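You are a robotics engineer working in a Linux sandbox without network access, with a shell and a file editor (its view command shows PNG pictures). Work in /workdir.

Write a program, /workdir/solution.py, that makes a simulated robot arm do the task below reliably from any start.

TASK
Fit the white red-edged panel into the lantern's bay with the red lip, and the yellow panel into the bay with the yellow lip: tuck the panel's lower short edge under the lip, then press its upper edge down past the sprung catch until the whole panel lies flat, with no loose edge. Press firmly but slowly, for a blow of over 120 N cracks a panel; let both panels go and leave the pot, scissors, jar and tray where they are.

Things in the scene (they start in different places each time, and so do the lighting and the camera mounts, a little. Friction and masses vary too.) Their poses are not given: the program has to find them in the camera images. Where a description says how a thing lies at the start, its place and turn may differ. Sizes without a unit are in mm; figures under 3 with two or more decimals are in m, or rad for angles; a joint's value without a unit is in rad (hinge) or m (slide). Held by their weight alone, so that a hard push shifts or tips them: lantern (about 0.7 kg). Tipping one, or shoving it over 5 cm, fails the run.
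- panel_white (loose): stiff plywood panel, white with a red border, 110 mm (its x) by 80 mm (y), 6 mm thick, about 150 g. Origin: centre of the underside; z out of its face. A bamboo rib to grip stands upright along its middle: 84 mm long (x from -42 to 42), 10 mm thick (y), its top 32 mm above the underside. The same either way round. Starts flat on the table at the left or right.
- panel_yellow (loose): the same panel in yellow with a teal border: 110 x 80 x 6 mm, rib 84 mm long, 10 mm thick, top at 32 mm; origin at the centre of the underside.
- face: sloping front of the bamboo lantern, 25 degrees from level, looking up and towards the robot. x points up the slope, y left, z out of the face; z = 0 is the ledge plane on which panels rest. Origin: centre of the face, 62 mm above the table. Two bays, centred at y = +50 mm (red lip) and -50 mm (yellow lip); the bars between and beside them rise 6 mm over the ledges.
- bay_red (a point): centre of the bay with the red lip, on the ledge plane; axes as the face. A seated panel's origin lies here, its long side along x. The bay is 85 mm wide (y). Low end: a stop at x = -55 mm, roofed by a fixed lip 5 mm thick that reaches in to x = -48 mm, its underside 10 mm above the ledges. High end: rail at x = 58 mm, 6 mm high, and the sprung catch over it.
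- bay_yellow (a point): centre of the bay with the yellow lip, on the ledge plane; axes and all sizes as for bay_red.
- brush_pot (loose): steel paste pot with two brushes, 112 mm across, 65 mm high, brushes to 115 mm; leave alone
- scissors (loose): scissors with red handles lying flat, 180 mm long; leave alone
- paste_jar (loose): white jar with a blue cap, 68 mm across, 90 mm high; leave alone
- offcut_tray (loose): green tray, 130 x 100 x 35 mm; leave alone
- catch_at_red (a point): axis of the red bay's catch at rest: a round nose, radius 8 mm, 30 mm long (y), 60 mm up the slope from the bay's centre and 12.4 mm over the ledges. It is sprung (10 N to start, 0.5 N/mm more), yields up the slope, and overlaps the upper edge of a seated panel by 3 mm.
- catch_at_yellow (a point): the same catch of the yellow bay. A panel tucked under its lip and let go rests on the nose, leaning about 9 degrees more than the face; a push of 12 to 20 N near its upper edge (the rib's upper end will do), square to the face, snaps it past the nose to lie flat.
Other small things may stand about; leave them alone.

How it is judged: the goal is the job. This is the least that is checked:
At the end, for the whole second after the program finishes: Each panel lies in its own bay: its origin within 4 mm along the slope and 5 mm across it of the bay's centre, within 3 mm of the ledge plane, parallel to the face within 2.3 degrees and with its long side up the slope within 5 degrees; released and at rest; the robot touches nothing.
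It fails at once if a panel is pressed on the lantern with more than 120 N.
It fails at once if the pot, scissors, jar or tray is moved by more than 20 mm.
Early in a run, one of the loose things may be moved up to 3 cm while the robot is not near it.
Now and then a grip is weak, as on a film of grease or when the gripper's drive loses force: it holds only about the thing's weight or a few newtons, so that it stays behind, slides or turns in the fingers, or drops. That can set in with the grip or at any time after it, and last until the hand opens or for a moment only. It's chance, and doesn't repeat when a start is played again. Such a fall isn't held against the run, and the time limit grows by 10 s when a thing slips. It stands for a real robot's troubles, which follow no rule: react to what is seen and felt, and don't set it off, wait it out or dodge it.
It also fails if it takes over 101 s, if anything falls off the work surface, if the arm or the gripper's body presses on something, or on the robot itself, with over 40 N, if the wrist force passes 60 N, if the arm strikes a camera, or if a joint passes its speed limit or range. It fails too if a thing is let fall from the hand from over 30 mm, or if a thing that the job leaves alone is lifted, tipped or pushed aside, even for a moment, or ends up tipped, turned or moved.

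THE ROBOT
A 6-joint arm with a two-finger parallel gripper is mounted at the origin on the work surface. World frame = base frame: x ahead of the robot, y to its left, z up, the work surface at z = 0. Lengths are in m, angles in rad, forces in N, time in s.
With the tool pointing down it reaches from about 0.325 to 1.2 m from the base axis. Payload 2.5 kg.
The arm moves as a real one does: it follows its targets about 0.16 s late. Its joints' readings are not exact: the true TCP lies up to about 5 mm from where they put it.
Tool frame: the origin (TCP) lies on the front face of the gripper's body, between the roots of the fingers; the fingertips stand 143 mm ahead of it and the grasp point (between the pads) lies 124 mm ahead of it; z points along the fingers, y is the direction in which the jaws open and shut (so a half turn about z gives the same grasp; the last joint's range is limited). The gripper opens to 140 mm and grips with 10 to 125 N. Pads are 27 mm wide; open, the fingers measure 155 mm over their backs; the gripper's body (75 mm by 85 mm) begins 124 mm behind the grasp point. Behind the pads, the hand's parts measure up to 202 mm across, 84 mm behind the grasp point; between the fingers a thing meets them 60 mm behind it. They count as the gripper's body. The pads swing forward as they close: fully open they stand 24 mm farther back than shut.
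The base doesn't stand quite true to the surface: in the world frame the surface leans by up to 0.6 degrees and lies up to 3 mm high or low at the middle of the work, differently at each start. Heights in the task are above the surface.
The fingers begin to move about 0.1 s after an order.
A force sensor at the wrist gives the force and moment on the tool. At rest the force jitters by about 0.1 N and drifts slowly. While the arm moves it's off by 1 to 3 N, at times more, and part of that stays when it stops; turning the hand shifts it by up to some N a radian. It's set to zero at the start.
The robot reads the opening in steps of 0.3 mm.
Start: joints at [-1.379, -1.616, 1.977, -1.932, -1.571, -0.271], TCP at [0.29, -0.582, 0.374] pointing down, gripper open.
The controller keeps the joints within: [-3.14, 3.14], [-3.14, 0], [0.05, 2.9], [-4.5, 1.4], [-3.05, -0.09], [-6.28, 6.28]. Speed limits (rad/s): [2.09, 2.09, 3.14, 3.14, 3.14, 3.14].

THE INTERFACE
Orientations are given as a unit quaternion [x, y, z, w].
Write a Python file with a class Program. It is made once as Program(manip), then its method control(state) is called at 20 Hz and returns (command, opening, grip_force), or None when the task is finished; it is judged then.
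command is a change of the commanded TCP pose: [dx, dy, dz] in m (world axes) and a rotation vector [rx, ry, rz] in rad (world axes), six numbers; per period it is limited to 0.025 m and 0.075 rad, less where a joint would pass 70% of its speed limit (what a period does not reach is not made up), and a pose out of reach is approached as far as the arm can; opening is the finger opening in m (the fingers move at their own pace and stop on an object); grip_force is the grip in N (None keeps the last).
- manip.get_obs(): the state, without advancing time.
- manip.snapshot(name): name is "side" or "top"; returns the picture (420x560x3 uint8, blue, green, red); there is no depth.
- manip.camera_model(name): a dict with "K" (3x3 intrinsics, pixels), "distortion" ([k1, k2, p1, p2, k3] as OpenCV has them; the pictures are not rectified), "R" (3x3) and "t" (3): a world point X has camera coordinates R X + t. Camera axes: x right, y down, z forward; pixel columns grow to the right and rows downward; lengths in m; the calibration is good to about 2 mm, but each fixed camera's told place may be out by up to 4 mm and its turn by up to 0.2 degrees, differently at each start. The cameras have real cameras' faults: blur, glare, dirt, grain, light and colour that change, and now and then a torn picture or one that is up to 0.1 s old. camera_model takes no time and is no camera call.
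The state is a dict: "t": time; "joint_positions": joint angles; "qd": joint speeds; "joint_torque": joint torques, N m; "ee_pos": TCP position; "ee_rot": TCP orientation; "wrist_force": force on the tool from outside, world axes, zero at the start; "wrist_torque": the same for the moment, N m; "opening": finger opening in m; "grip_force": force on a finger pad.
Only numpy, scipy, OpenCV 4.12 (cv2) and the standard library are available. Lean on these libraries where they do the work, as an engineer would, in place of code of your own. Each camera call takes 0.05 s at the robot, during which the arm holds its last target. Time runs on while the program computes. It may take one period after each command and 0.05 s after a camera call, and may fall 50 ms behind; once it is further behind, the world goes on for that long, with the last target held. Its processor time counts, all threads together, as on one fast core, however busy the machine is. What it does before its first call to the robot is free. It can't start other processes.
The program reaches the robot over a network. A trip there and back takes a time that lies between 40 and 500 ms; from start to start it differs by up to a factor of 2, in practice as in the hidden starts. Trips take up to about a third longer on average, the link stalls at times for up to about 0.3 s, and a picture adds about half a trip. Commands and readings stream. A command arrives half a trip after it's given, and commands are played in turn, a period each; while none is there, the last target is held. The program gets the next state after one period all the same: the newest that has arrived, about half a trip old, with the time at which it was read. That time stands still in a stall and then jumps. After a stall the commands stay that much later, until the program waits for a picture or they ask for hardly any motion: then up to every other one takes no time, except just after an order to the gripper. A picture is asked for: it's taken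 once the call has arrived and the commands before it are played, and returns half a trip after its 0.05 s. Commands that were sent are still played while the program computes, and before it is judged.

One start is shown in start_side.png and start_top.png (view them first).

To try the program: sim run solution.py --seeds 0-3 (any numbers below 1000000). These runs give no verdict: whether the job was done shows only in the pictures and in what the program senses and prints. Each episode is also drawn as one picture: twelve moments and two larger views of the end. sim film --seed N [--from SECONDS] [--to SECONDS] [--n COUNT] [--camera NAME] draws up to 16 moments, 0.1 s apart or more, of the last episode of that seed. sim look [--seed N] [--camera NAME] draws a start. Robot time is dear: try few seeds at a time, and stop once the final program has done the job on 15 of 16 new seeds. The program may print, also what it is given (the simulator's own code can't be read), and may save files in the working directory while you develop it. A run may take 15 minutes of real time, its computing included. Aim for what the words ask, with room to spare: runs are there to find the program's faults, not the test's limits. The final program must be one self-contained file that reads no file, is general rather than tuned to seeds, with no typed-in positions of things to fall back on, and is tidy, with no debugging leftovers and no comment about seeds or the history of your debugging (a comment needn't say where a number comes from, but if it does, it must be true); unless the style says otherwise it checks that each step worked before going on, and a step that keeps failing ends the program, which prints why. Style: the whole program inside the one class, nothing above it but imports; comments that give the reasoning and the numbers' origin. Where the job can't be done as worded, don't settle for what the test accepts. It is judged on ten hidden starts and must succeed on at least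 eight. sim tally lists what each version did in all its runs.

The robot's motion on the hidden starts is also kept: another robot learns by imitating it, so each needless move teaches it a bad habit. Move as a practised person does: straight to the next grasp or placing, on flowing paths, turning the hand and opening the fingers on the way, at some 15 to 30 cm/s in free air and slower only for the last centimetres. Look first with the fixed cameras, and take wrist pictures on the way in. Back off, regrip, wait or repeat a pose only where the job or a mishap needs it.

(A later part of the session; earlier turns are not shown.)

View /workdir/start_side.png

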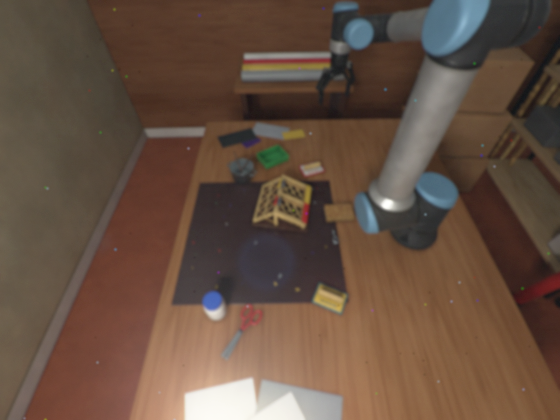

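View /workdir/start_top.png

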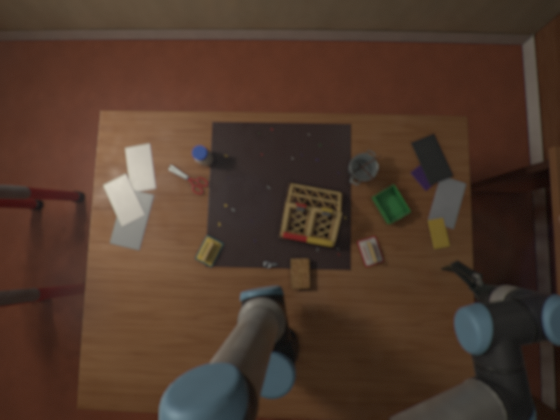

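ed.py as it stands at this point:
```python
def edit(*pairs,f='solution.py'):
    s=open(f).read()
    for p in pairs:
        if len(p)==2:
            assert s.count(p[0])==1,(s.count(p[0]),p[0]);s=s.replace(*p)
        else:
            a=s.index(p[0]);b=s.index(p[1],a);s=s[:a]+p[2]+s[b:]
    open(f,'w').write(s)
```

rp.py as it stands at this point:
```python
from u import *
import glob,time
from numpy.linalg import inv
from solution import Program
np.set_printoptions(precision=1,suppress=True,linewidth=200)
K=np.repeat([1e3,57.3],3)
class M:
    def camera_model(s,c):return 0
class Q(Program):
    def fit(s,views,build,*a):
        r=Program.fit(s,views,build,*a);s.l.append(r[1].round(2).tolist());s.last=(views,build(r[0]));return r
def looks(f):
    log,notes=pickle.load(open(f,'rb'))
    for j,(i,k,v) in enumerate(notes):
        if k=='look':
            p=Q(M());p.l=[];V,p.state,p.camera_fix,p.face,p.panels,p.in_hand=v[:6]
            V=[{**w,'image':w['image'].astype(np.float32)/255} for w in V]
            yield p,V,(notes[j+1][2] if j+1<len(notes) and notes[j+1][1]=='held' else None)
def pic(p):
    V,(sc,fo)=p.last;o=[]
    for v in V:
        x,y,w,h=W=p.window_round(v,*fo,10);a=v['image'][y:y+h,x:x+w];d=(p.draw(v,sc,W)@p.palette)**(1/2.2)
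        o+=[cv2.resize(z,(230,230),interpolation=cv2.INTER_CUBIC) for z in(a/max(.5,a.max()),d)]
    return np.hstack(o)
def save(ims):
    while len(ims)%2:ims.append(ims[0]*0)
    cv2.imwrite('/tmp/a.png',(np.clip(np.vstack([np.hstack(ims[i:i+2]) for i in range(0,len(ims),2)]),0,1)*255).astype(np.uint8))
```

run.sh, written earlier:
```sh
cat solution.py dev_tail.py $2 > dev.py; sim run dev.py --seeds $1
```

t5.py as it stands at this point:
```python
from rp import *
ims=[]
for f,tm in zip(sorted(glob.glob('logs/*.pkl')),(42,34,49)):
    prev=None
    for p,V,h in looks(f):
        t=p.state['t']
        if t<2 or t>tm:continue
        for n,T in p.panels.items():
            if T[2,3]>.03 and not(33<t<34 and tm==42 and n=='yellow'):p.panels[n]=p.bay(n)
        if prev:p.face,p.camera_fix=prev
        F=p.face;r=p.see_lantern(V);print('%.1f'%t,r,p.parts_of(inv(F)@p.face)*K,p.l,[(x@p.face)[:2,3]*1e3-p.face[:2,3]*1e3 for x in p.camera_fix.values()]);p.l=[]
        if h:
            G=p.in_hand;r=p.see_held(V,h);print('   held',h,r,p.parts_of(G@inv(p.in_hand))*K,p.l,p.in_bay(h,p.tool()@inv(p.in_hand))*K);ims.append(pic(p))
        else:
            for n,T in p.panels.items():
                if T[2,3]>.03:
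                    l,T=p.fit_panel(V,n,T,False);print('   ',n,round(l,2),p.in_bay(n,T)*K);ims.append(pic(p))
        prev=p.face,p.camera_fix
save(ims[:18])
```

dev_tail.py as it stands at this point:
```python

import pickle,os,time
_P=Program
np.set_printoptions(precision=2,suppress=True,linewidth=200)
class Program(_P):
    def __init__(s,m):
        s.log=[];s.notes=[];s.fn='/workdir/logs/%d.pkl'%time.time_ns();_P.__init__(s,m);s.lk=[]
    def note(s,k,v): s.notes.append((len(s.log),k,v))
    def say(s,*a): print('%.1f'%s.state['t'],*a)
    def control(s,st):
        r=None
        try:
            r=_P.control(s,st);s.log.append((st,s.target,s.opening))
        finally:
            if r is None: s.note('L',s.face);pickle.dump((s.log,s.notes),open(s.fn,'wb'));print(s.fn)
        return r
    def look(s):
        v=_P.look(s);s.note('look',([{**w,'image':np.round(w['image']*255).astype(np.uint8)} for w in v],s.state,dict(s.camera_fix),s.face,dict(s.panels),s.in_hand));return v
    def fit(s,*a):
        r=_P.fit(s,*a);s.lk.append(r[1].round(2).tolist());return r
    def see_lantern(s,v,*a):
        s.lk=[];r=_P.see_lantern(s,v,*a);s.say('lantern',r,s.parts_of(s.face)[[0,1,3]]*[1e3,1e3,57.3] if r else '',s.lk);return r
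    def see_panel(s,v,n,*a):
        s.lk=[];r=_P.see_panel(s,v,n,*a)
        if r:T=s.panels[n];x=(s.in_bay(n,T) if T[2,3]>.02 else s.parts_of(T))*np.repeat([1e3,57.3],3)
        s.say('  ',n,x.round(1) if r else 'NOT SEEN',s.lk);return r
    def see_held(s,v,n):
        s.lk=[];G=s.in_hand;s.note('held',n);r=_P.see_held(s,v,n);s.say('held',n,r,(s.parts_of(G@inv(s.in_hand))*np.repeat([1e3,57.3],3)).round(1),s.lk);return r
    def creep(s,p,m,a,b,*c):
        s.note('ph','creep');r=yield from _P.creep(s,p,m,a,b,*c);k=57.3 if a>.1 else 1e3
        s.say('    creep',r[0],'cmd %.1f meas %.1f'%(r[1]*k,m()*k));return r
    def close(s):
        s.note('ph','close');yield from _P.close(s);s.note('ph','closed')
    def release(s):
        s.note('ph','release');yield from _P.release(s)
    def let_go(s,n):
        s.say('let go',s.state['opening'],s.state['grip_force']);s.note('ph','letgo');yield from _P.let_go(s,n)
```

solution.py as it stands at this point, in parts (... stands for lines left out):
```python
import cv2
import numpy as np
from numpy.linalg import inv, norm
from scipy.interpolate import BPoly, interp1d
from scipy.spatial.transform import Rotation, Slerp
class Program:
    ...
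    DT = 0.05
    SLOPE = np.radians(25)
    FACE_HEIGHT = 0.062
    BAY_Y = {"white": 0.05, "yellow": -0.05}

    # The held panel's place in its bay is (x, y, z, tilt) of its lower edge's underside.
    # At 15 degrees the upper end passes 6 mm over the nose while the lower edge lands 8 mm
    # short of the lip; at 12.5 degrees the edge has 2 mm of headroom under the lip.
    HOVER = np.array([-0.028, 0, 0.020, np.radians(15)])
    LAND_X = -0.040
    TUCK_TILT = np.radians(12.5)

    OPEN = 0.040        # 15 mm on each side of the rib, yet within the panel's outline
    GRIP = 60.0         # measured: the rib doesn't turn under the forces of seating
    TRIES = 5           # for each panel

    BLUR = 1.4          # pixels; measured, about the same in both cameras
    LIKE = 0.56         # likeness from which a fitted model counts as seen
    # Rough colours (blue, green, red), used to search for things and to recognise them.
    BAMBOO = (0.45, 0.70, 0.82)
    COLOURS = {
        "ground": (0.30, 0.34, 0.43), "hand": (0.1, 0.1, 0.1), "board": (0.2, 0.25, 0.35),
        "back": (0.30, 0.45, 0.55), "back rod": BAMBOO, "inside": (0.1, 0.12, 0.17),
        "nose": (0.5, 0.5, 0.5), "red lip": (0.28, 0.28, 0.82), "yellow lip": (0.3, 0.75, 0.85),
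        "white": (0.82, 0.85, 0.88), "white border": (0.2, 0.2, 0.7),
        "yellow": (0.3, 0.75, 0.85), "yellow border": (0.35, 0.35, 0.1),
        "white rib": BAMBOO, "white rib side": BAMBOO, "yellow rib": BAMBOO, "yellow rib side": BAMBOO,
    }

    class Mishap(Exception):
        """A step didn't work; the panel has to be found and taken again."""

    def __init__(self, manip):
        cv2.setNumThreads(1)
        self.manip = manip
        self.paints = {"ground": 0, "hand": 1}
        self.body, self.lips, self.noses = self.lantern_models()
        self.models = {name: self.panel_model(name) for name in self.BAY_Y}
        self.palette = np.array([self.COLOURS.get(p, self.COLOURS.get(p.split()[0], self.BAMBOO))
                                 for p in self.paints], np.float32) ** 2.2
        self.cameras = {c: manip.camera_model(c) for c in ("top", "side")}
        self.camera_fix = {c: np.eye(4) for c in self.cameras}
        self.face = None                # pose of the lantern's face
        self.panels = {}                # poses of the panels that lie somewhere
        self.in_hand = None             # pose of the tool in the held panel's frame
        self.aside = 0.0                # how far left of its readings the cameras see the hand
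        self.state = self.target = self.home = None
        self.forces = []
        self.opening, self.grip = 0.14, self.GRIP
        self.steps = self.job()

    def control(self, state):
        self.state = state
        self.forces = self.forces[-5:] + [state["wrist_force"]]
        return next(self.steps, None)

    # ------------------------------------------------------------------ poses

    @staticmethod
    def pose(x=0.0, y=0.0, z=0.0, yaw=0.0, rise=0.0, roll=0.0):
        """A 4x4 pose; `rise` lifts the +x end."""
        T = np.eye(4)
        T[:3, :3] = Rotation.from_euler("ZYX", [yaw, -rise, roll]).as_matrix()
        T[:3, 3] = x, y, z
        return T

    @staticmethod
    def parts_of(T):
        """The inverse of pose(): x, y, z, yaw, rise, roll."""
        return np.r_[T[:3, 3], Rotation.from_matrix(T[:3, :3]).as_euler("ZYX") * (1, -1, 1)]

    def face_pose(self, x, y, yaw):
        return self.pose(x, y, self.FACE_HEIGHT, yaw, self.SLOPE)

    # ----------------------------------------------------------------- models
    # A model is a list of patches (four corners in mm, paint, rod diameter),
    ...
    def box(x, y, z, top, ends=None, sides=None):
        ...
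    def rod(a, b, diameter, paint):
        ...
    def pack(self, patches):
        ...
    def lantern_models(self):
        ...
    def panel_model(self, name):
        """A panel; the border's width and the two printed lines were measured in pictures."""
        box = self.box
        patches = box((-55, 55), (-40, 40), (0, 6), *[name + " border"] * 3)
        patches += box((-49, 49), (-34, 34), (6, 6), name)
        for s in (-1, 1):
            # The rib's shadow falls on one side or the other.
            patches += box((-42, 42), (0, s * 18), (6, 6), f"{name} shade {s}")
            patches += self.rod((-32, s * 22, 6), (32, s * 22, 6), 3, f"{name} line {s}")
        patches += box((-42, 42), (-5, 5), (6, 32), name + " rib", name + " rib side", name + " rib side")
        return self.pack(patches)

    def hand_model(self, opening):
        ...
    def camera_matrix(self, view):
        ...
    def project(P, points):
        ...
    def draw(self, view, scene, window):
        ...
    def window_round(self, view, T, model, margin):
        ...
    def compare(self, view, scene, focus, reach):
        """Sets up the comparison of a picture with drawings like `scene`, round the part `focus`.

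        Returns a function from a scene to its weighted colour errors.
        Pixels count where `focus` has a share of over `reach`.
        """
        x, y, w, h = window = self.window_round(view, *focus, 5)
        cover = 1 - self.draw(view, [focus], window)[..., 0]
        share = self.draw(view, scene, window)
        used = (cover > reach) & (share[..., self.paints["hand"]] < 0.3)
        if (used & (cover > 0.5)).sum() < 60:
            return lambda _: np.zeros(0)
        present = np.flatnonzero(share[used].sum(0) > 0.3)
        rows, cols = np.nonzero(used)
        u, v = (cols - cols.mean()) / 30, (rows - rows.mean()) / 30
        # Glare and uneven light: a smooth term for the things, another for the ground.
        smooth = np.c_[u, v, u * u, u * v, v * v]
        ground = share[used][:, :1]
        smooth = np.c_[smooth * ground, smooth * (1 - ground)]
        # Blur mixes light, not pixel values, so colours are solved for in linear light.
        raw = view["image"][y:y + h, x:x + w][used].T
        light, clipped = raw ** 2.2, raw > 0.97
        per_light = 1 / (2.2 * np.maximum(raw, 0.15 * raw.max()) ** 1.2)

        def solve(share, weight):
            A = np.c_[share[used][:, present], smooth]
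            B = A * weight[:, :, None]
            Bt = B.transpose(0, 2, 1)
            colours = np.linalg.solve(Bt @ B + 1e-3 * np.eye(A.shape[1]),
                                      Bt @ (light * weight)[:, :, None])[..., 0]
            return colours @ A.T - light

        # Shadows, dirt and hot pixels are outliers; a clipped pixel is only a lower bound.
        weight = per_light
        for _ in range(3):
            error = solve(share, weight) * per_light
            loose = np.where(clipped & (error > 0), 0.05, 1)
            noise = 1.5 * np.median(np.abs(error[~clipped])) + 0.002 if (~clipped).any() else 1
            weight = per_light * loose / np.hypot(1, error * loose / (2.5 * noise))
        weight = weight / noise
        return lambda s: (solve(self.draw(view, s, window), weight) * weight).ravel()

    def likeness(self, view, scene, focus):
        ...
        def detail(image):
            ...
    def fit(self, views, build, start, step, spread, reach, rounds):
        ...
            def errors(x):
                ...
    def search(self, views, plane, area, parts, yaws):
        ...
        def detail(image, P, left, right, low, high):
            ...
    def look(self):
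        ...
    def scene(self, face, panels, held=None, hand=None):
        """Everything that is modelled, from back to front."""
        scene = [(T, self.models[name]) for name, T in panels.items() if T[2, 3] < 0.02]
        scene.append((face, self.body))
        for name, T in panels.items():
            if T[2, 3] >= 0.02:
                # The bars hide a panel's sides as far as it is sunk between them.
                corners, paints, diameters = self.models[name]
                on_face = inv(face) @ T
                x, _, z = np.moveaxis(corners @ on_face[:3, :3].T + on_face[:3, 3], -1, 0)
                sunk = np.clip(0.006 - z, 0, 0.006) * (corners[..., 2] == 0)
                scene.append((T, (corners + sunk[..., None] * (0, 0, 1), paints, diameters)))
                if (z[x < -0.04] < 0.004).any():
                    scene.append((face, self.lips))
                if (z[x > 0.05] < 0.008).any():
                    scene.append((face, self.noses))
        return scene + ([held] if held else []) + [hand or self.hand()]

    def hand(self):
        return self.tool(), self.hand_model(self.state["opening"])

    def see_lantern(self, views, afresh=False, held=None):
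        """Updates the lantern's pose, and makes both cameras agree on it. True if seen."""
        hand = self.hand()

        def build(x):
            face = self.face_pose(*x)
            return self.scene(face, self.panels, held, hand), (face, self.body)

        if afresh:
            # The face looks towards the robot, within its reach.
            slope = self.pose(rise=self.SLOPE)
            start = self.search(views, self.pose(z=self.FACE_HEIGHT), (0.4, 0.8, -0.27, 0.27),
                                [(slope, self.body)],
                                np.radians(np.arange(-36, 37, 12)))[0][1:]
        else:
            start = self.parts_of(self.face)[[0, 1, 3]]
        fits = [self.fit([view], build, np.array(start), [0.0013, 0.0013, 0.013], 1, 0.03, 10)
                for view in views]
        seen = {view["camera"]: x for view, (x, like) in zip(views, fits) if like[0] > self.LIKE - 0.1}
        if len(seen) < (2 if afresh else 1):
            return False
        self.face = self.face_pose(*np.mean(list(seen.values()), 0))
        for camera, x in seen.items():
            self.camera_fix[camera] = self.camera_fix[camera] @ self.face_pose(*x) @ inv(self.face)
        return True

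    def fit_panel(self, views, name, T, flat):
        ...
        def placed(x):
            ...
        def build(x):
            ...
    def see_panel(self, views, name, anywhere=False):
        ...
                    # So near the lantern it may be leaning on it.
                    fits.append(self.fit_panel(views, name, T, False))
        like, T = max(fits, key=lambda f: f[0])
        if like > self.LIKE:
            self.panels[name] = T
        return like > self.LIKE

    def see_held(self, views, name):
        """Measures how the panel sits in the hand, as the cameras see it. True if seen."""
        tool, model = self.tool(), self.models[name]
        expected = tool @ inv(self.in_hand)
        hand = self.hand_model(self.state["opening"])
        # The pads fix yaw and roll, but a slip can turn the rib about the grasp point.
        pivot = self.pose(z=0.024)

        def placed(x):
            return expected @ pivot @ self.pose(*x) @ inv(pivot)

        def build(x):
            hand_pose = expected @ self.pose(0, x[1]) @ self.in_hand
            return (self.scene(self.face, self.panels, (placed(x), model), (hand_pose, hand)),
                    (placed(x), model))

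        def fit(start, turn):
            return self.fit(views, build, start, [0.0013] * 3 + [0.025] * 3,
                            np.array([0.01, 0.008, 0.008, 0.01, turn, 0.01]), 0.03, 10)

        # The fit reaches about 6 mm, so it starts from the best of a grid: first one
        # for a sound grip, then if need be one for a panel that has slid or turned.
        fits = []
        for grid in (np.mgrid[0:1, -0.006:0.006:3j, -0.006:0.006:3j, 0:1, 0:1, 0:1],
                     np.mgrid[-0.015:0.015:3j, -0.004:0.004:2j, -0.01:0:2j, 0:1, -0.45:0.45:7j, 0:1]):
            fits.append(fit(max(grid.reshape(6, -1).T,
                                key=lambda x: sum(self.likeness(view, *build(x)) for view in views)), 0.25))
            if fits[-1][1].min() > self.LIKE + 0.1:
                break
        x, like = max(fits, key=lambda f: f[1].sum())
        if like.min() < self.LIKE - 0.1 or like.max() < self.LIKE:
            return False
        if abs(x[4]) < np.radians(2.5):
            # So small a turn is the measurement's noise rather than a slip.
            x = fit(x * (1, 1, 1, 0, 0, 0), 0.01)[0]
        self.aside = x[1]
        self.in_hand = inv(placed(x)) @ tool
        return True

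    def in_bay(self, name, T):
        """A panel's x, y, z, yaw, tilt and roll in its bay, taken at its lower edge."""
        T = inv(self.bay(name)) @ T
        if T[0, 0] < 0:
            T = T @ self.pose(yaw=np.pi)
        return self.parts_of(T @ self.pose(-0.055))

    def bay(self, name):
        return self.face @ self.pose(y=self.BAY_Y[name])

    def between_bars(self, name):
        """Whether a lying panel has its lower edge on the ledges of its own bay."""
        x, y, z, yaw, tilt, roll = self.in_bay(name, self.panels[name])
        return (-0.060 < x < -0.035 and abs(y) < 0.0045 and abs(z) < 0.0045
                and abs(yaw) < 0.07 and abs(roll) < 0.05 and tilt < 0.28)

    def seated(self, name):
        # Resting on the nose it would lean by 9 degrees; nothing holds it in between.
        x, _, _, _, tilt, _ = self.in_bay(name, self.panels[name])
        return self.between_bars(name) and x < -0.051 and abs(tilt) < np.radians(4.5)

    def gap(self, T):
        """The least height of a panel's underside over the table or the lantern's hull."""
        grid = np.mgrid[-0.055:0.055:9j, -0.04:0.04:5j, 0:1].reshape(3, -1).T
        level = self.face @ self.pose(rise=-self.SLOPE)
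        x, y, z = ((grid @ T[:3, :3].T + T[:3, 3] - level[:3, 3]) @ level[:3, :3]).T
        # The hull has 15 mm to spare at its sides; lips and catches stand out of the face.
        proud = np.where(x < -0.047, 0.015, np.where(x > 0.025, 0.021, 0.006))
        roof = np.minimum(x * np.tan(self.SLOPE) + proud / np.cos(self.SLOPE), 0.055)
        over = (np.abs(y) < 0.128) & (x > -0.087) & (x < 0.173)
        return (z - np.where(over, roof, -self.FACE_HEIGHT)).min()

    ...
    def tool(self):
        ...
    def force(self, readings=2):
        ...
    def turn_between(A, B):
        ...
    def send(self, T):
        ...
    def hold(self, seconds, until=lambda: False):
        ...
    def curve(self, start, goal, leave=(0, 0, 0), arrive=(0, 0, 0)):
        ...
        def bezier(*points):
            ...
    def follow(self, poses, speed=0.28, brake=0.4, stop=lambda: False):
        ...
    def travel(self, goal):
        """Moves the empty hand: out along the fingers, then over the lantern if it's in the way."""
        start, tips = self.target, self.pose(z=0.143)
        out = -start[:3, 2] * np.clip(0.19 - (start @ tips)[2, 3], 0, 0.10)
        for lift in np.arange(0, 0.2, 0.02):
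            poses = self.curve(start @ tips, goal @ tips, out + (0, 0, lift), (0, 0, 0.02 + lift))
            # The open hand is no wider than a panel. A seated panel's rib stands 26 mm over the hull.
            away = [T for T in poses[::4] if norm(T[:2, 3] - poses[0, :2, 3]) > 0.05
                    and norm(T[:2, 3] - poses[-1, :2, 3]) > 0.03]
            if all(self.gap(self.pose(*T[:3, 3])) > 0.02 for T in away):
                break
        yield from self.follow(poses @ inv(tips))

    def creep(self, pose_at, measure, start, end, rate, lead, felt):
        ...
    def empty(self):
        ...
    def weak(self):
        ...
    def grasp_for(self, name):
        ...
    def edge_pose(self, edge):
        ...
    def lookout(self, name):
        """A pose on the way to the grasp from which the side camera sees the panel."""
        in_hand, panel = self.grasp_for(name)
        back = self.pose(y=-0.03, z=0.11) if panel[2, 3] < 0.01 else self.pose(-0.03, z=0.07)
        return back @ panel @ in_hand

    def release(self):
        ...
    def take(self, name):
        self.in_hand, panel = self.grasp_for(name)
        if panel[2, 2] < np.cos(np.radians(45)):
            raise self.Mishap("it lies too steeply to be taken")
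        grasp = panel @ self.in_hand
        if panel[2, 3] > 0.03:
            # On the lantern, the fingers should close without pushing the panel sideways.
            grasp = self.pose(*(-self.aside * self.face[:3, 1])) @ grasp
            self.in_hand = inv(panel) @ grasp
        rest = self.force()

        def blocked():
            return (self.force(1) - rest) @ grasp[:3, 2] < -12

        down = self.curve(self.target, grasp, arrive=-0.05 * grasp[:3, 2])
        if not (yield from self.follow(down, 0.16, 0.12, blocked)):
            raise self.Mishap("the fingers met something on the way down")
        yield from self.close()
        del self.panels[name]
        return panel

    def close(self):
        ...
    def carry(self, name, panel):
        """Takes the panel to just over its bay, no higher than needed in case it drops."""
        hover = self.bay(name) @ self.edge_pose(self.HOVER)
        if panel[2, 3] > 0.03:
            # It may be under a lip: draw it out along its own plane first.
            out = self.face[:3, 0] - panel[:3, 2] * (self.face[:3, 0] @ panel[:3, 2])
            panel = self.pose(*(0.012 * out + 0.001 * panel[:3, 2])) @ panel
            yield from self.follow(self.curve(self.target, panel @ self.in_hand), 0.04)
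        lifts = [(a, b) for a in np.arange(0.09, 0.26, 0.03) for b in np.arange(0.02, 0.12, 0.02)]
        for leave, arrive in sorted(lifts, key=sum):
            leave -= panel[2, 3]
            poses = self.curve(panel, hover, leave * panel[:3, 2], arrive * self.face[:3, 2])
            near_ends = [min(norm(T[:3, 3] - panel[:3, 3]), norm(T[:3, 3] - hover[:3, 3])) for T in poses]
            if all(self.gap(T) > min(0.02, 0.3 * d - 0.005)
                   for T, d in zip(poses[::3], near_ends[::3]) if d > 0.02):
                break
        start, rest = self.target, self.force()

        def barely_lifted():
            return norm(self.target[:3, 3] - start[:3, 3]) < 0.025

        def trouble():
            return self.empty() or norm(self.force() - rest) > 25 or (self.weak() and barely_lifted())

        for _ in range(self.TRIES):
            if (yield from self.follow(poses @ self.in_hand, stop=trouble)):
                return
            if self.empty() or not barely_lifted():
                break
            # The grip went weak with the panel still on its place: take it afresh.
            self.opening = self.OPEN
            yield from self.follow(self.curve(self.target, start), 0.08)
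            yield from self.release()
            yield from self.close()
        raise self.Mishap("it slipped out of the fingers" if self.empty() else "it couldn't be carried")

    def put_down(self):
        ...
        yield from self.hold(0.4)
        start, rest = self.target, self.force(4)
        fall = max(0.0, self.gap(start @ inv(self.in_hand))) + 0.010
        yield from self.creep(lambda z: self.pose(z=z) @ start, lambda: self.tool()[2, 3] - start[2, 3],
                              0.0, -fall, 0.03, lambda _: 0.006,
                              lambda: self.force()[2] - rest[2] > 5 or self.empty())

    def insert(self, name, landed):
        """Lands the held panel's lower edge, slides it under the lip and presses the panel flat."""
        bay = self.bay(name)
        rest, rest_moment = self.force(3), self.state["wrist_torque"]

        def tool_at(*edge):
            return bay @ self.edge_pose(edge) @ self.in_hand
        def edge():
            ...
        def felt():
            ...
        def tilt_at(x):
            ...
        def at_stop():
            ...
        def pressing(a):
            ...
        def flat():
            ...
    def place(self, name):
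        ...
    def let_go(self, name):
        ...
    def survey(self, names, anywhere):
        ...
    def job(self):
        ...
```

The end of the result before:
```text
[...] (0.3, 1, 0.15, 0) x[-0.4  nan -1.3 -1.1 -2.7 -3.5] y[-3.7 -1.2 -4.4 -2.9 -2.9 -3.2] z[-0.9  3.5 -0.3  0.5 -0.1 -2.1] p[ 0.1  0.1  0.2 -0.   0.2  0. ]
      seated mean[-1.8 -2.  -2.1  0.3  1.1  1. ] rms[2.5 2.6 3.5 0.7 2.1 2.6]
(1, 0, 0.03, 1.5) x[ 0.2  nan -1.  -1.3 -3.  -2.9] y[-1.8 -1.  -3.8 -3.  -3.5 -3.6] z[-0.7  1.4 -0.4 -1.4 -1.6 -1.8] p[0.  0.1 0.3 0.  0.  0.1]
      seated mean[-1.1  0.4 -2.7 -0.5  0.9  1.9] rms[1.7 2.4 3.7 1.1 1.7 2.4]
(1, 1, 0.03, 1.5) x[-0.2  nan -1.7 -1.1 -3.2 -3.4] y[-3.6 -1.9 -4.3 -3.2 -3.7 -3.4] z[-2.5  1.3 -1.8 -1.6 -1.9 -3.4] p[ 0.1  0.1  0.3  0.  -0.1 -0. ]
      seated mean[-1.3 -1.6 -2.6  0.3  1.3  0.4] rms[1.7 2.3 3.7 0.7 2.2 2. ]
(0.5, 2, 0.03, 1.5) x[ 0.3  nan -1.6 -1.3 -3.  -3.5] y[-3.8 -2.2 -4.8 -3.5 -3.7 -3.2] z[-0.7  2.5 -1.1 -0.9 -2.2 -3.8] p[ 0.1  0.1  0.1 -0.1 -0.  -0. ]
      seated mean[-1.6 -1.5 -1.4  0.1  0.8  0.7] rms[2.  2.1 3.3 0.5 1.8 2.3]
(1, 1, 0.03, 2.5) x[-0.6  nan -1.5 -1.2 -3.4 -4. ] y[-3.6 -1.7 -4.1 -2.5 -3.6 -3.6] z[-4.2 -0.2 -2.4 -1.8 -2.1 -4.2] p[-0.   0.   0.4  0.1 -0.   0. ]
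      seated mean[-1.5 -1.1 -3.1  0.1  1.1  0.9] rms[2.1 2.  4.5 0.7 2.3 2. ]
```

```bash
cd /workdir; cat > e6.py <<'E'
from ed import edit
edit(
("        patches = box((-55, 55), (-40, 40)","        patches += box((-42, 42), (-5, 5)",'''        # The hand and the rib often shade one half, so each half has paints of its own.
        patches = []
        for s in (-1, 1):
            patches += box((-55, 55), (0, s * 40), (0, 6), *[f"{name} border/{s}"] * 3)
        patches = [p for p in patches if any(corner[1] for corner in p[0])]
        for s in (-1, 1):
            patches += box((-49, 49), (0, s * 34), (6, 6), f"{name}/{s}")
            patches += box((-42, 42), (0, s * 18), (6, 6), f"{name}/by the rib {s}")
            patches += self.rod((-31, s * 22, 6), (31, s * 22, 6), 3, f"{name}/line {s}")
'''),
('name + " rib", name + " rib side", name + " rib side")','f"rib/{name}", *[f"rib/{name} side"] * 2)'),
('''        "white rib": BAMBOO, "white rib side": BAMBOO, "yellow rib": BAMBOO, "yellow rib side": BAMBOO,
''',''),(' "back rod": BAMBOO,',''),
('''self.COLOURS.get(p, self.COLOURS.get(p.split()[0], self.BAMBOO))
                                 for p in self.paints], np.float32) ** 2.2''','''self.COLOURS.get(p.split("/")[0], self.BAMBOO) for p in self.paints],
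                                np.float32) ** 2.2'''),
("        return lambda s: (solve(self.draw(view, s, window), weight) * weight).ravel()\n",
'''        # A shadow's edge would shift a panel by 2 mm, so there brightness counts less than hue.
        brighter = light * weight / (norm(light * weight, axis=0) + 1e-9)
        ignored = 0.0 if focus[1] is self.body else 0.7

        def errors(scene):
            error = solve(self.draw(view, scene, window), weight) * weight
            return (error - ignored * brighter * (error * brighter).sum(0)).ravel()

        return errors
'''),
("    def see_lantern(","    def see_held(",'''    def see_lantern(self, views, held=None):
        """Updates the lantern's pose, and makes the cameras agree on it. True if seen."""
        hand = self.hand()

        def riding(face):
            # Panels on the lantern move with it.
            return {name: face @ inv(self.face) @ T if self.on_lantern(T) else T
                    for name, T in self.panels.items()}

        def build(x):
            face = self.face_pose(*x)
            return self.scene(face, riding(face), held, hand), (face, self.body)

        def fit(start):
            fits = [self.fit([view], build, np.array(start), [0.0013, 0.0013, 0.013], 1, 0.03, 10)
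                    for view in views]
            return {view["camera"]: x for view, (x, like) in zip(views, fits) if like[0] > self.LIKE - 0.1}

        seen = {} if self.face is None else fit(self.parts_of(self.face)[[0, 1, 3]])
        if len(seen) < 2:
            # The face looks towards the robot, within its reach.
            found = fit(self.search(views, self.pose(z=self.FACE_HEIGHT), (0.4, 0.8, -0.27, 0.27),
                                    [(self.pose(rise=self.SLOPE), self.body)],
                                    np.radians(np.arange(-36, 37, 12)))[0][1:])
            seen = max(seen, found, key=len)
        if len(seen) < (2 if self.face is None else 1):
            return False
        face = self.face_pose(*np.mean(list(seen.values()), 0))
        self.panels, self.face = riding(face), face
        for camera, x in seen.items():
            self.camera_fix[camera] = self.camera_fix[camera] @ self.face_pose(*x) @ inv(face)
        return True

    def fit_panel(self, views, name, T, free):
        """Fits a lying panel from the pose T, moving it about its -x edge: (likeness, pose)."""
        hand, edge = self.hand(), self.pose(0.055)

        def placed(x):
            change = np.zeros(6)
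            change[free] = x
            return T @ inv(edge) @ self.pose(*change) @ edge

        def build(x):
            return (self.scene(self.face, {**self.panels, name: placed(x)}, hand=hand),
                    (placed(x), self.models[name]))

        step = np.array([0.0013] * 3 + [0.02] * 3)[free]
        spread = np.array([0.02, 0.02, 0.01, 0.3, 0.15, 0.1])[free]
        x, like = self.fit(views, build, np.zeros(len(free)), step, spread, 0.15, 10)
        if free != self.LOOSE and like.min() < self.LIKE - 0.1 and like.max() > self.LIKE:
            # On a known support one camera is enough, if the other is blocked or dazzled.
            x, like = self.fit([views[like.argmax()]], build, x, step, spread, 0.15, 6)
            return 0.85 * like[0], placed(x)
        return like.mean(), placed(x)

    def places_for(self, views, name):
        """Rounds of (pose, freedoms) to try for a panel, from the likeliest to a search of everywhere."""
        top, last = self.pose(z=0.006), self.panels.get(name)

        def search(*places):
            found = [(score, base @ self.pose(x, y, yaw=yaw)) for base, area in places
                     for score, x, y, yaw in self.search(views, base @ top, area, [(inv(top), self.models[name])],
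                                                         np.radians(np.arange(0, 180, 18)))]
            found.sort(key=lambda f: -f[0])
            poses = [T for score, T in found[:3] if score >= 0.75 * found[0][0]]
            # At the lantern's foot a panel may be leaning on it.
            return ([(T, self.FLAT) for T in poses if not self.on_lantern(T)]
                    + [(T, self.LOOSE) for T in poses if self.gap(T) < -0.001 or self.on_lantern(T)])

        if last is not None and self.on_lantern(last):
            # Seated; tucked in and resting on the nose; or short of the lip and on top of the nose.
            yield [(self.bay(name) @ self.edge_pose((x, 0, 0, np.radians(tilt))), free) for x, tilt, free
                   in ((-0.055, 0, [1, 3]), (-0.054, 9, [1, 3]), (-0.044, 11, [0, 1, 3]))]
            yield [(last, self.LOOSE)]
        elif last is not None:
            x, y, _, yaw, _, _ = self.parts_of(last)
            yield [(self.pose(x, y, yaw=yaw), self.FLAT)]
            yield search((np.eye(4), (x - 0.05, x + 0.05, y - 0.05, y + 0.05)))
        # A template's perspective holds over one half of the table.
        places = [(np.eye(4), (0.25, 0.75, -0.55, 0)), (np.eye(4), (0.25, 0.75, 0, 0.55))]
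        if self.tries[name]:
            places.append((self.face @ self.pose(z=0.010), (-0.08, 0.06, -0.11, 0.11)))
        yield search(*places)

    def see_panel(self, views, name):
        """Updates the pose of a panel that lies somewhere, rib up. True if seen."""
        best = (0.0, None)
        for starts in self.places_for(views, name):
            best = max([best] + [self.fit_panel(views, name, *start) for start in starts], key=lambda f: f[0])
            if best[0] > self.LIKE + 0.12:
                break
        if best[0] > self.LIKE:
            self.panels[name] = best[1]
        return best[0] > self.LIKE

'''),
('''        hand = self.hand_model(self.state["opening"])
        # The pads''','''        hand = self.hand_model(self.state["opening"])
        if not self.see_lantern(views, (expected, model)):
            return False
        # The pads'''),
("    def bay(self, name):",'''    @staticmethod
    def on_lantern(T):
        return T[2, 3] >= 0.02

    def bay(self, name):'''),
("panels.items() if T[2, 3] < 0.02]","panels.items() if not self.on_lantern(T)]"),
("            if T[2, 3] >= 0.02:\n","            if self.on_lantern(T):\n"),
("        level = self.face @ self.pose(rise","        roof = np","""        level = self.face @ self.pose(rise=-self.SLOPE)
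        x, y, z = ((grid @ T[:3, :3].T + T[:3, 3] - level[:3, 3]) @ level[:3, :3]).T
        # The hull has 20 mm to spare at its sides. Lips, catches and ribs stand out of the face.
        proud = np.where(x < -0.047, 0.015, np.where(x > 0.025, 0.021, 0.006))
        for other in filter(self.on_lantern, self.panels.values()):
            _, across, height, _ = (inv(self.face) @ other)[:, 3]
            proud = np.where(np.abs(y - across) < 0.02, height + 0.032, proud)
"""),
("self.SLOPE), 0.055)","self.SLOPE), 0.06)"),
(" A seated panel's rib stands 26 mm over the hull.",""),
("    TRIES = 5           # for each panel\n","    TRIES = 5           # for each panel\n\n    # Which of x, y, z, yaw, rise and roll a lying panel's fit may change.\n    FLAT, LOOSE = [0, 1, 3], [0, 1, 2, 3, 4, 5]\n"),
("        self.in_hand = None ","        self.tries = dict.fromkeys(self.BAY_Y, 0)\n        self.in_hand = None "),
("if panel[2, 2] < np.cos","if panel[2, 2] < np.cos"),
("if panel[2, 3] < 0.01 else self.pose(-0.03, z=0.07)","if not self.on_lantern(panel) else self.pose(-0.03, z=0.07)"),
("        if panel[2, 3] > 0.03:\n            # On the","        if self.on_lantern(panel):\n            # On the"),
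("        if panel[2, 3] > 0.03:\n            # It may","        if self.on_lantern(panel):\n            # It may"),
)
s=open('solution.py').read()
s=s[:s.index("    def insert(")]+'''    def tool_at(self, name, *edge):
        """The tool's pose that puts the held panel's lower edge at (x, y, z, tilt) in its bay."""
        return self.bay(name) @ self.edge_pose(edge) @ self.in_hand

    def edge(self, name):
        """Where the arm's readings put the held panel's lower edge."""
        return self.in_bay(name, self.tool() @ inv(self.in_hand))

    def shift(self, name, *edge):
        yield from self.follow(self.curve(self.target, self.tool_at(name, *edge)), 0.05, 0.2)

    def felt(self):
        """The force on the held panel along the face's axes."""
        if self.empty() or self.weak():
            raise self.Mishap("the grip gave way in the bay")
        return (self.force() - self.rest) @ self.face[:3, :3]

    def aim(self, name):
        """Over the bay, measures the held panel and the lantern in the same pictures."""
        yield from self.hold(0.35)
        if self.empty() or self.weak():
            raise self.Mishap("the grip gave way over the bay")
        if not any(self.see_held(self.look(), name) for _ in range(2)):
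            raise self.Mishap("it wasn't seen in the hand")
        # The fingers need the rib between them, and the arm can't lean much farther.
        tips = self.in_hand @ (0, 0, 0.142, 1)
        if abs(tips[0]) > 0.03 or tips[2] > 0.028 or not -0.14 < np.arcsin(-self.in_hand[0, 2]) < 0.4:
            raise self.Mishap("it has slipped in the fingers")
        # The sensor's offset changes with every quick move, so its zero is taken here.
        yield from self.hold(0.1)
        self.rest = self.force(2)
        x, y = self.edge(name)[:2]
        if x < self.LAND_X or np.hypot(x - self.HOVER[0], y) > 0.015:
            # The lantern has been moved: come over the bay before going down.
            yield from self.shift(name, *self.HOVER)

    def land(self, name, y):
        """Lowers the edge until it touches. Returns its height, and the side that touched."""
        x, tilt, moment = self.LAND_X, self.HOVER[3], self.state["wrist_torque"]
        yield from self.shift(name, x, y, 0.008, tilt)
        touched, _ = yield from self.creep(
            lambda z: self.tool_at(name, x, y, z, tilt), lambda: self.edge(name)[2], 0.008, -0.008, 0.02,
            lambda z: 0.006 if z > 0.002 else 0.0022, lambda: self.felt()[2] > 2.5)
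        if not touched:
            raise self.Mishap("the ledge wasn't felt")
        # Hand and arm yield by about 1 mm to 5 N here (measured).
        z = self.edge(name)[2] + self.felt()[2] / 5000
        lever = self.tool()[:3, 3] - (self.bay(name) @ (x, y, z, 1))[:3]
        moment = self.state["wrist_torque"] - moment + np.cross(lever, self.force(1) - self.rest)
        return z, np.sign(moment @ self.face[:3, 0])

    def slide(self, name, x, y, z, tilt):
        """Slides the edge down the slope until it is stopped.

        Returns where it was stopped (None if nowhere), and the edge's last (x, y, z, tilt).
        """
        def edge_at(at):
            return at, y, z, np.interp(at, [min(-0.051, x - 0.002), x], [min(tilt, self.TUCK_TILT), tilt])

        def stopped():
            # The lantern slides at about 2 N. The first readings still show the landing.
            return self.felt()[0] > (1.2 if self.edge(name)[0] < x - 0.002 else 8)

        touched, at = yield from self.creep(
            lambda at: self.tool_at(name, *edge_at(at)), lambda: self.edge(name)[0], x, self.STOP_X - 0.008,
            0.015, lambda at: 0.006 if at > self.STOP_X + 0.001 else 0.002, stopped)
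        return self.edge(name)[0] if touched else None, edge_at(at)

    def tuck(self, name):
        """Brings the edge onto the ledges and under the lip. Returns what slide() does."""
        y = 0.0
        for _ in range(4):
            z, side = yield from self.land(name, y)
            # An edge that rides on a bar lands 6 mm higher, and the lip's face stops it 7 mm
            # sooner. The cameras may be 3 mm out in either, so in doubt the two are added.
            if z < 0.005:
                # Just clear of the ledge there is no friction, so the stop can be felt.
                stop, edge = yield from self.slide(name, self.LAND_X, y, z + 0.0007, self.HOVER[3])
                if stop is None:
                    raise self.Mishap("the stop wasn't felt")
                if z + stop - self.STOP_X < 0.006:
                    return stop, edge
            yield from self.shift(name, self.LAND_X, y, max(z + 0.002, 0.008), self.HOVER[3])
            yield from self.hold(0.4)
            y -= 0.0025 * side
        raise self.Mishap("it kept landing on a bar")

    def press(self, name, stop, edge):
        """Turns the panel about its lower edge, past the nose, until the ledges bear it."""
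        x, y, z, tilt = edge
        # The last millimetre has drawn the lantern along the table, which lifts the ledge.
        z += (stop - x) * np.tan(self.SLOPE)

        def turned(a):
            # The edge's upper corner stays at the stop, and its underside settles on the ledge.
            return self.tool_at(name, x - 0.006 * (np.sin(tilt) - np.sin(a)), y,
                                z - 0.001 * min(1 - a / tilt, 1), a)

        def flat():
            # The nose is passed between 9 and 4 degrees; the force after that is the ledges'.
            if norm(self.felt()) > 33:
                raise self.Mishap("it jammed on the catch")
            return self.edge(name)[4] < np.radians(3) and self.felt()[2] > 9

        touched, _ = yield from self.creep(
            turned, lambda: self.edge(name)[4], tilt, np.radians(-5), np.radians(8),
            lambda a: np.radians(2.5 if a > np.radians(1.5) else 1.3), flat)
        if not touched:
            raise self.Mishap("it wasn't felt to lie flat")

    # -------------------------------------------------------------------- job

    def place(self, name):
        """One try at a panel, from where it lies until it is let go."""
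        landed = self.between_bars(name)
        panel = yield from self.take(name)
        if landed:
            # An earlier try got this far. Take its weight, and go on from there.
            x, y, z, _, tilt, _ = self.in_bay(name, panel)
            self.panels[name] = panel
            yield from self.shift(name, x + 0.002, y, z + 0.002, tilt + 0.02)
            yield from self.hold(0.5)
            self.rest = self.force(3)
            stop, edge = yield from self.slide(name, x + 0.002, y, z + 0.002, tilt + 0.02)
            if stop is None:
                raise self.Mishap("the stop wasn't felt")
        else:
            yield from self.carry(name, panel)
            yield from self.aim(name)
            stop, edge = yield from self.tuck(name)
            self.panels[name] = self.bay(name) @ self.edge_pose(edge)
        yield from self.press(name, stop, edge)
        self.opening = self.OPEN
        yield from self.send(self.tool())
        yield from self.release()
        self.panels[name] = self.bay(name)

    def let_go(self, name):
        """After a mishap: eases off, lays the panel down if it is in the air, and opens."""
        if norm((self.target - self.tool())[:3, 3]) < 0.01:
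            yield from self.follow(self.curve(self.target, self.tool()))
        if name not in self.panels and not self.empty():
            if self.gap(self.target @ inv(self.in_hand)) > -0.003:
                yield from self.put_down()
            self.panels[name] = self.target @ inv(self.in_hand)
        yield from self.release()

    def back_off(self):
        """Draws the fingers just far enough away for the cameras to see what was left there."""
        if self.gap(self.pose(*(self.target @ (0, 0, 0.143, 1))[:3])) < 0.07:
            away = self.pose(-0.035, z=0.01) @ self.target @ self.pose(z=-0.06)
            yield from self.follow(self.curve(self.target, away, -0.05 * self.target[:3, 2]))
        yield from self.hold(0.2)

    def survey(self, names):
        """Finds the lantern and these panels; from the start pose if the arm hides them here."""
        for attempt in range(4):
            if attempt == 2:
                yield from self.travel(self.home)
                yield from self.hold(0.3)
            views = self.look()
            if self.see_lantern(views) and all([self.see_panel(views, name) for name in names]):
                return True
        print("Stopping: can't find the lantern and the panels lying rib up.")
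        return False

    def job(self):
        self.target = self.home = self.tool()
        names, unchecked = list(self.BAY_Y), []
        if not (yield from self.survey(names)):
            return
        self.opening = self.OPEN
        while left := [name for name in names if not self.seated(name)]:
            name = min(left, key=lambda n: norm(self.panels[n][:2, 3] - self.target[:2, 3]))
            if self.tries[name] == self.TRIES:
                print(f"Stopping: the {name} panel isn't seated after {self.TRIES} tries.")
                return
            if unchecked or not self.tries[name]:
                # One look on the way serves to check the last panel, and to find this
                # one again in case it has been moved.
                yield from self.travel(self.lookout(name))
                if not (yield from self.survey(unchecked + [name])):
                    return
            if norm((self.lookout(name) - self.target)[:2, 3]) > 0.07:
                yield from self.travel(self.lookout(name))
            self.tries[name] += 1
            unchecked = [name]
            try:
                yield from self.place(name)
                if not all(map(self.seated, names)):
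                    continue
            except self.Mishap as mishap:
                print(f"The {name} panel, try {self.tries[name]}: {mishap}.")
                yield from self.let_go(name)
            yield from self.back_off()
            if not (yield from self.survey(unchecked)):
                return
            unchecked = []
        print("Both panels are seated.")
'''
s=s.replace("    TUCK_TILT = np.radians(12.5)\n","    TUCK_TILT = np.radians(12.5)\n    STOP_X = -0.055 + 0.006 * np.sin(TUCK_TILT)     # the edge's upper corner meets the stop first\n")
s=s.replace("self.state = self.target = self.home = None","self.state = self.target = self.home = self.rest = None")
open('solution.py','w').write(s)
E
python3 e6.py
cat > t5.py <<'E'
from rp import *
import sys
for f in sorted(glob.glob('logs/*.pkl'))[int(sys.argv[1]):]:
    for p,V,h in looks(f):
        t=p.state['t'];t0=time.process_time()
        if t<2:continue
        p.tries=dict(white=1,yellow=1);F=p.face
        if h:
            G=p.in_hand;r=p.see_held(V,h);print('%.1f'%t,'held',h,r,p.parts_of(G@inv(p.in_hand))*K,(p.parts_of(inv(F)@p.face)*K)[[0,1,3]],p.l,round(time.process_time()-t0,1))
        else:
            r=p.see_lantern(V);print('%.1f'%t,r,(p.parts_of(inv(F)@p.face)*K)[[0,1,3]],p.l)
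            for n,T in list(p.panels.items()):
                p.l=[];t0=time.process_time();r=p.see_panel(V,n);print('    ',n,r,p.seated(n),p.in_bay(n,p.panels[n])*K,p.l,round(time.process_time()-t0,1))
E
export OMP_NUM_THREADS=1 OPENBLAS_NUM_THREADS=1; python3 t5.py 0
```

```text
4.4 True [0.1 0.1 0.1] [[0.86], [0.83]]
     white True False [ -40.9 -325.6  -49.3   65.2  -11.1   22.6] [[0.52, 0.78], [0.55, 0.78], [0.55, 0.77]] 1.1
     yellow True False [-260.7  244.3   53.2   77.6   -5.7   24.4] [[0.92, 0.9]] 0.0
10.2 held white True [ 0.4 -3.7  0.8 -0.1  0.1  0. ] [-0.   0.2 -0. ] [[0.81], [0.76], [0.94, 0.87], [0.94, 0.87]] 0.4
20.3 True [ 1.2 -0.  -0.8] [[0.86], [0.79]]
     yellow True False [-264.6  240.4   55.    78.    -5.5   24.4] [[0.87, 0.88]] 0.1
     white True True [-55.   -1.4   0.    0.2  -0.    0. ] [[0.93, 0.92], [0.88, 0.65], [0.89, 0.58]] 0.3
25.6 held yellow True [ 0.2 -2.3  3.9 -0.   0.  -0. ] [-0.2  0.4  0.1] [[0.8], [0.76], [0.88, 0.85], [0.89, 0.85]] 0.3
33.4 True [ 0.4 -3.3  1.3] [[0.83], [0.76]]
     white True True [-55.   -2.8   0.    0.9  -0.    0. ] [[0.92, 0.91], [0.88, 0.56], [0.9, 0.53]] 0.5
     yellow True False [-52.7  -2.9  -1.7  -0.   11.    0. ] [[0.68, 0.22], [0.69], [0.84, 0.8], [0.92, 0.87]] 0.3
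41.9 True [ 0.5 -2.3 -0.1] [[0.83], [0.76]]
     white True True [-55.   -1.5   0.    0.6  -0.    0. ] [[0.91, 0.89], [0.76, 0.67], [0.89, 0.52]] 0.7
     yellow True True [-55.   -1.8   0.    0.1  -0.   -0. ] [[0.88, 0.84], [0.85, 0.66], [0.88, 0.65]] 0.4
47.1 held white False [ 0.  0.  0. -0. -0.  0.] [-0.  0.  0.] [[0.3], [0.08], [0.3], [0.3]] 2.1
51.6 True [18.3 -0.9 -0.3] [[-0.02], [0.06], [0.75], [0.7]]
     yellow True True [-55.   -1.1   0.   -0.1  -0.    0. ] [[0.89, 0.74], [0.86, 0.69], [0.89, 0.68]] 0.5
     white True True [-55.   -1.7  -0.    0.3  -0.   -0. ] [[0.93, 0.92], [0.88, 0.62], [0.89, 0.56]] 0.5
54.6 True [0.7 0.2 0. ] [[0.74], [0.67]]
     yellow True True [-55.   -1.   -0.   -0.2  -0.   -0. ] [[0.89, 0.79], [0.85, 0.57], [0.87, 0.55]] 0.4
     white True True [-55.   -1.7  -0.    0.6  -0.   -0. ] [[0.86, 0.89], [0.8, 0.63], [0.82, 0.57]] 0.4
59.9 held white False [ 0.  0.  0.  0. -0.  0.] [-0.  0.  0.] [[0.11], [0.1], [0.19], [0.23]] 1.6
4.0 True [0.  0.1 0. ] [[0.85], [0.82]]
     white True False [-198.1 -475.9   24.    62.4  -12.2   22. ] [[0.82, 0.82]] 0.1
     yellow True False [-188.8  326.7   19.6  -74.3   -7.2  -24. ] [[0.86, 0.9]] 0.1
9.3 held white True [ 1.3 -4.6 -5.4 -0.1  0.1  0. ] [ 0.2  0.3 -0.1] [[0.77], [0.78], [0.93, 0.94], [0.93, 0.94]] 0.3
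18.9 True [-0.2  0.3 -0.5] [[0.86], [0.84]]
     yellow True False [-191.4  325.1   20.8  -73.9   -7.4  -24. ] [[0.83, 0.91]] 0.0
     white True True [-55.   -1.3   0.    0.2  -0.    0. ] [[0.86, 0.9], [0.86, 0.49], [0.86, 0.46]] 0.4
24.2 held yellow True [-3.6 -3.4 -2.  -0.  -0.   0. ] [ 0.2 -0.1  0.1] [[0.79], [0.81], [0.91, 0.95], [0.91, 0.95]] 1.0
33.0 True [-0.3 -0.5  0.3] [[0.81], [0.79]]
     white True True [-55.   -0.7  -0.    0.3  -0.    0. ] [[0.71, 0.86], [0.66, 0.59], [0.73, 0.49]] 0.4
     yellow True True [-55.   -2.8  -0.    0.3  -0.    0. ] [[0.88, 0.87], [0.86, 0.61], [0.88, 0.6]] 0.6
37.7 held white False [-0.  0.  0.  0. -0.  0.] [0. 0. 0.] [[0.04], [0.11], [0.28], [0.09]] 1.8
43.6 True [ 5.1 -0.1  0.6] [[0.82], [0.76]]
     yellow True True [-55.   -0.6  -0.    0.1  -0.    0. ] [[0.88, 0.84], [0.89, 0.64], [0.9, 0.65]] 0.3
     white True True [-55.   -0.1   0.    0.1  -0.    0. ] [[0.85, 0.9], [0.84, 0.54], [0.85, 0.47]] 0.3
47.0 True [ 0.3  0.1 -0. ] [[0.81], [0.74]]
     yellow True True [-55.    0.4   0.   -0.2  -0.   -0. ] [[0.86, 0.84], [0.91, 0.65], [0.91, 0.64]] 0.5
     white True True [-55.   -0.1  -0.    0.3  -0.   -0. ] [[0.84, 0.88], [0.79, 0.59], [0.83, 0.49]] 0.7
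52.2 held white False [ 0.  0.  0. -0. -0.  0.] [ 0.  0. -0.] [[0.07], [0.12], [0.29], [0.16]] 1.8
59.5 True [ 2.9 -0.7  0.9] [[0.81], [0.74]]
     yellow True True [-55.   -0.2  -0.    0.2  -0.   -0. ] [[0.87, 0.76], [0.9, 0.64], [0.91, 0.66]] 0.3
     white True True [-55.    0.1   0.    0.3  -0.   -0. ] [[0.89, 0.89], [0.87, 0.49], [0.79, 0.35], [0.87]] 0.4
4.0 True [-0.   0.2  0. ] [[0.8], [0.73]]
     white True False [-269.3   86.3   57.1   70.2   -9.    23.4] [[0.94, 0.6]] 0.1
     yellow True False [-202.9 -441.2   26.2  -11.   -24.6   -4.6] [[0.67, 0.63], [0.66, 0.63], [0.66, 0.63], [0.41, 0.1], [0.32, 0.17]] 1.6
9.9 held yellow True [ 1.1 -3.9 -7.7 -0.1  2.6 -0.2] [ 18.5 -10.5  -0.1] [[-0.25], [-0.07], [0.73], [0.66], [0.88, 0.74]] 1.5
18.3 True [ 19.  -11.    0.1] [[-0.23], [-0.08], [0.78], [0.7]]
     white True False [-288.2   97.8   66.    70.3   -8.9   23.5] [[0.91, 0.61]] 0.1
     yellow True False [-220.6    7.3   34.5    2.8  -25.     1.2] [[-0.14, 0.29], [0.01, 0.05], [-0.04, 0.11], [-0.12, 0.11], [0.92, 0.67], [0.42, 0.31], [0.3, 0.12]] 2.3
24.8 held yellow True [-3.4 -3.5 -2.5 -0.1 -0.  -0.2] [-0.2  0.   0.2] [[0.76], [0.73], [0.84, 0.88], [0.84, 0.88]] 0.9
34.5 True [ 0.2  0.  -0.1] [[0.8], [0.73]]
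     white True False [-288.4   97.    66.1   70.4   -8.9   23.5] [[0.83, 0.64]] 0.1
     yellow True True [-55.    1.3  -0.   -1.1  -0.    0. ] [[0.83, 0.81], [0.83, 0.6], [0.87, 0.59]] 0.6
39.4 held white True [-1.5 -2.7 -3.1  0.  -0.1 -0. ] [0.  0.2 0.1] [[0.8], [0.69], [0.93, 0.68], [0.93, 0.7]] 0.4
48.1 True [ 0.2  0.3 -0.5] [[0.83], [0.69]]
     yellow True True [-55.    1.5   0.   -0.6  -0.    0. ] [[0.82, 0.78], [0.83, 0.59], [0.84, 0.58]] 0.5
     white True False [-54.    0.1   0.   -1.9   9.    0.3] [[0.89, 0.48], [0.83, 0.36], [0.83], [0.77, 0.07], [0.8]] 0.5
50.7 True [-0.   0.3  0. ] [[0.82], [0.69]]
     yellow True True [-55.    1.    0.   -0.7  -0.    0. ] [[0.82, 0.79], [0.83, 0.55], [0.85, 0.52]] 0.4
     white True True [-55.    0.2   0.    0.4  -0.    0. ] [[0.9, 0.45], [0.89], [0.84, 0.34], [0.85], [0.76, 0.04], [0.79]] 0.3
57.1 held white False [ 0.  0.  0.  0. -0.  0.] [ 0.  0. -0.] [[0.31], [-0.02], [0.22], [0.06]] 1.4
58.2 held white False [ 0.  0.  0.  0. -0.  0.] [ 0.  0. -0.] [[0.34], [0.04], [0.23], [0.07]] 1.6
```

```bash
cd /workdir; cat > e7.py <<'E'
from ed import edit
edit(("if free != self.LOOSE and like.min()","if free is self.FLAT and like.min()"),
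("On a known support one","On the table one"),
("        return like.mean(), placed(x)\n",'''        return like.mean(), placed(x)
'''),
('''        best = (0.0, None)
        for starts in self.places_for(views, name):
            best = max([best] + [self.fit_panel(views, name, *start) for start in starts], key=lambda f: f[0])
''','''        felt_seated = name in self.panels and self.seated(name, self.panels[name])
        best = (0.0, None)
        for starts in self.places_for(views, name):
            for start in starts:
                like, T = self.fit_panel(views, name, *start)
                # Where the pictures can hardly tell, what was felt decides.
                like += 0.05 * (felt_seated and self.seated(name, T))
                if like > best[0]:
                    best = like, T
'''),
("    def between_bars(self, name):","    def between_bars(self, name, T):"),
("self.in_bay(name, self.panels[name])\n        return (-0.060","self.in_bay(name, T)\n        return (-0.060"),
("    def seated(self, name):","    def seated(self, name, T):"),
("self.in_bay(name, self.panels[name])\n        return self.between_bars(name) and","self.in_bay(name, T)\n        return self.between_bars(name, T) and"),
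("landed = self.between_bars(name)","landed = self.between_bars(name, self.panels[name])"),
("while left := [name for name in names if not self.seated(name)]:","while left := self.unseated():"),
("if not all(map(self.seated, names)):","if self.unseated():"),
("    def gap(self",'''    def unseated(self):
        return [name for name, T in self.panels.items() if not self.seated(name, T)]

    def gap(self'''))
edit(("s.lk=[];r=_P.see_lantern(s,v,*a)","k=s.lk;s.lk=[];r=_P.see_lantern(s,v,*a)"),("'',s.lk);return r","'',s.lk);s.lk=[];return r"),f='dev_tail.py')
E
python3 e7.py; sed -i 's/p.seated(n)/p.seated(n,p.panels[n])/' t5.py; sh run.sh 4
```

```text
seed 4: ran (35.51 s, 2.69 s of it while the program computed)
  peaks (forces smoothed over 0.04 s; joint_speed as a share of its limit): {'wrist_N': 14.79, 'joint_speed': 0.48}
  printed:
    0.6 lantern True [598.44 -76.72 -14.49] [[0.86], [0.8]]
    0.6    white [ 551.8 -298.2    0.    48.    -0.     0. ] [[0.9, 0.76]]
    0.6    yellow [422.1 224.4   0.   61.3  -0.    0. ] [[0.92, 0.89]]
    4.0 lantern True [598.48 -76.67 -14.47] [[0.86], [0.81]]
    4.0    white [ 549.7 -298.8    0.    48.6   -0.     0. ] [[0.52, 0.79], [0.57, 0.8]]
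    9.4 lantern True [598.43 -76.75 -14.36] [[0.81], [0.66]]
    9.4 held white True [ 2.2 -3.1  2.  -0.   0.1  0.1] [[0.94, 0.77], [0.95, 0.78]]
    11.7     creep True cmd -2.2 meas -0.1
    13.1     creep True cmd -54.8 meas -52.8
    16.0     creep True cmd -1.2 meas 0.0
    19.0 lantern True [598.82 -76.83 -14.86] [[0.86], [0.78]]
    19.0    white [-55.    0.3   0.    0.5  -0.   -0. ] [[0.92, 0.9], [0.89, 0.65], [0.9, 0.62]]
    19.0    yellow [422.8 224.5   0.   61.6  -0.    0. ] [[0.86, 0.88]]
    24.6 lantern True [598.79 -76.55 -14.89] [[0.8], [0.75]]
    24.6 held yellow True [-1.5 -3.4  1.1  0.  -0.   0. ] [[0.89, 0.81], [0.89, 0.81]]
    27.0     creep True cmd -2.9 meas -0.8
    28.6     creep True cmd -55.2 meas -53.5
    31.4     creep True cmd -1.2 meas -0.0
    33.6 lantern True [599.84 -77.54 -15.  ] [[0.85], [0.78]]
    33.6    yellow [-55.    1.6   0.    0.2  -0.   -0. ] [[0.9, 0.77], [0.88, 0.67], [0.91, 0.71]]
    Both panels are seated.
    /workdir/logs/1799217384077018278.pkl
seed 4 drawn, picture: /workdir/pics/film_20_4.png
1 run
```

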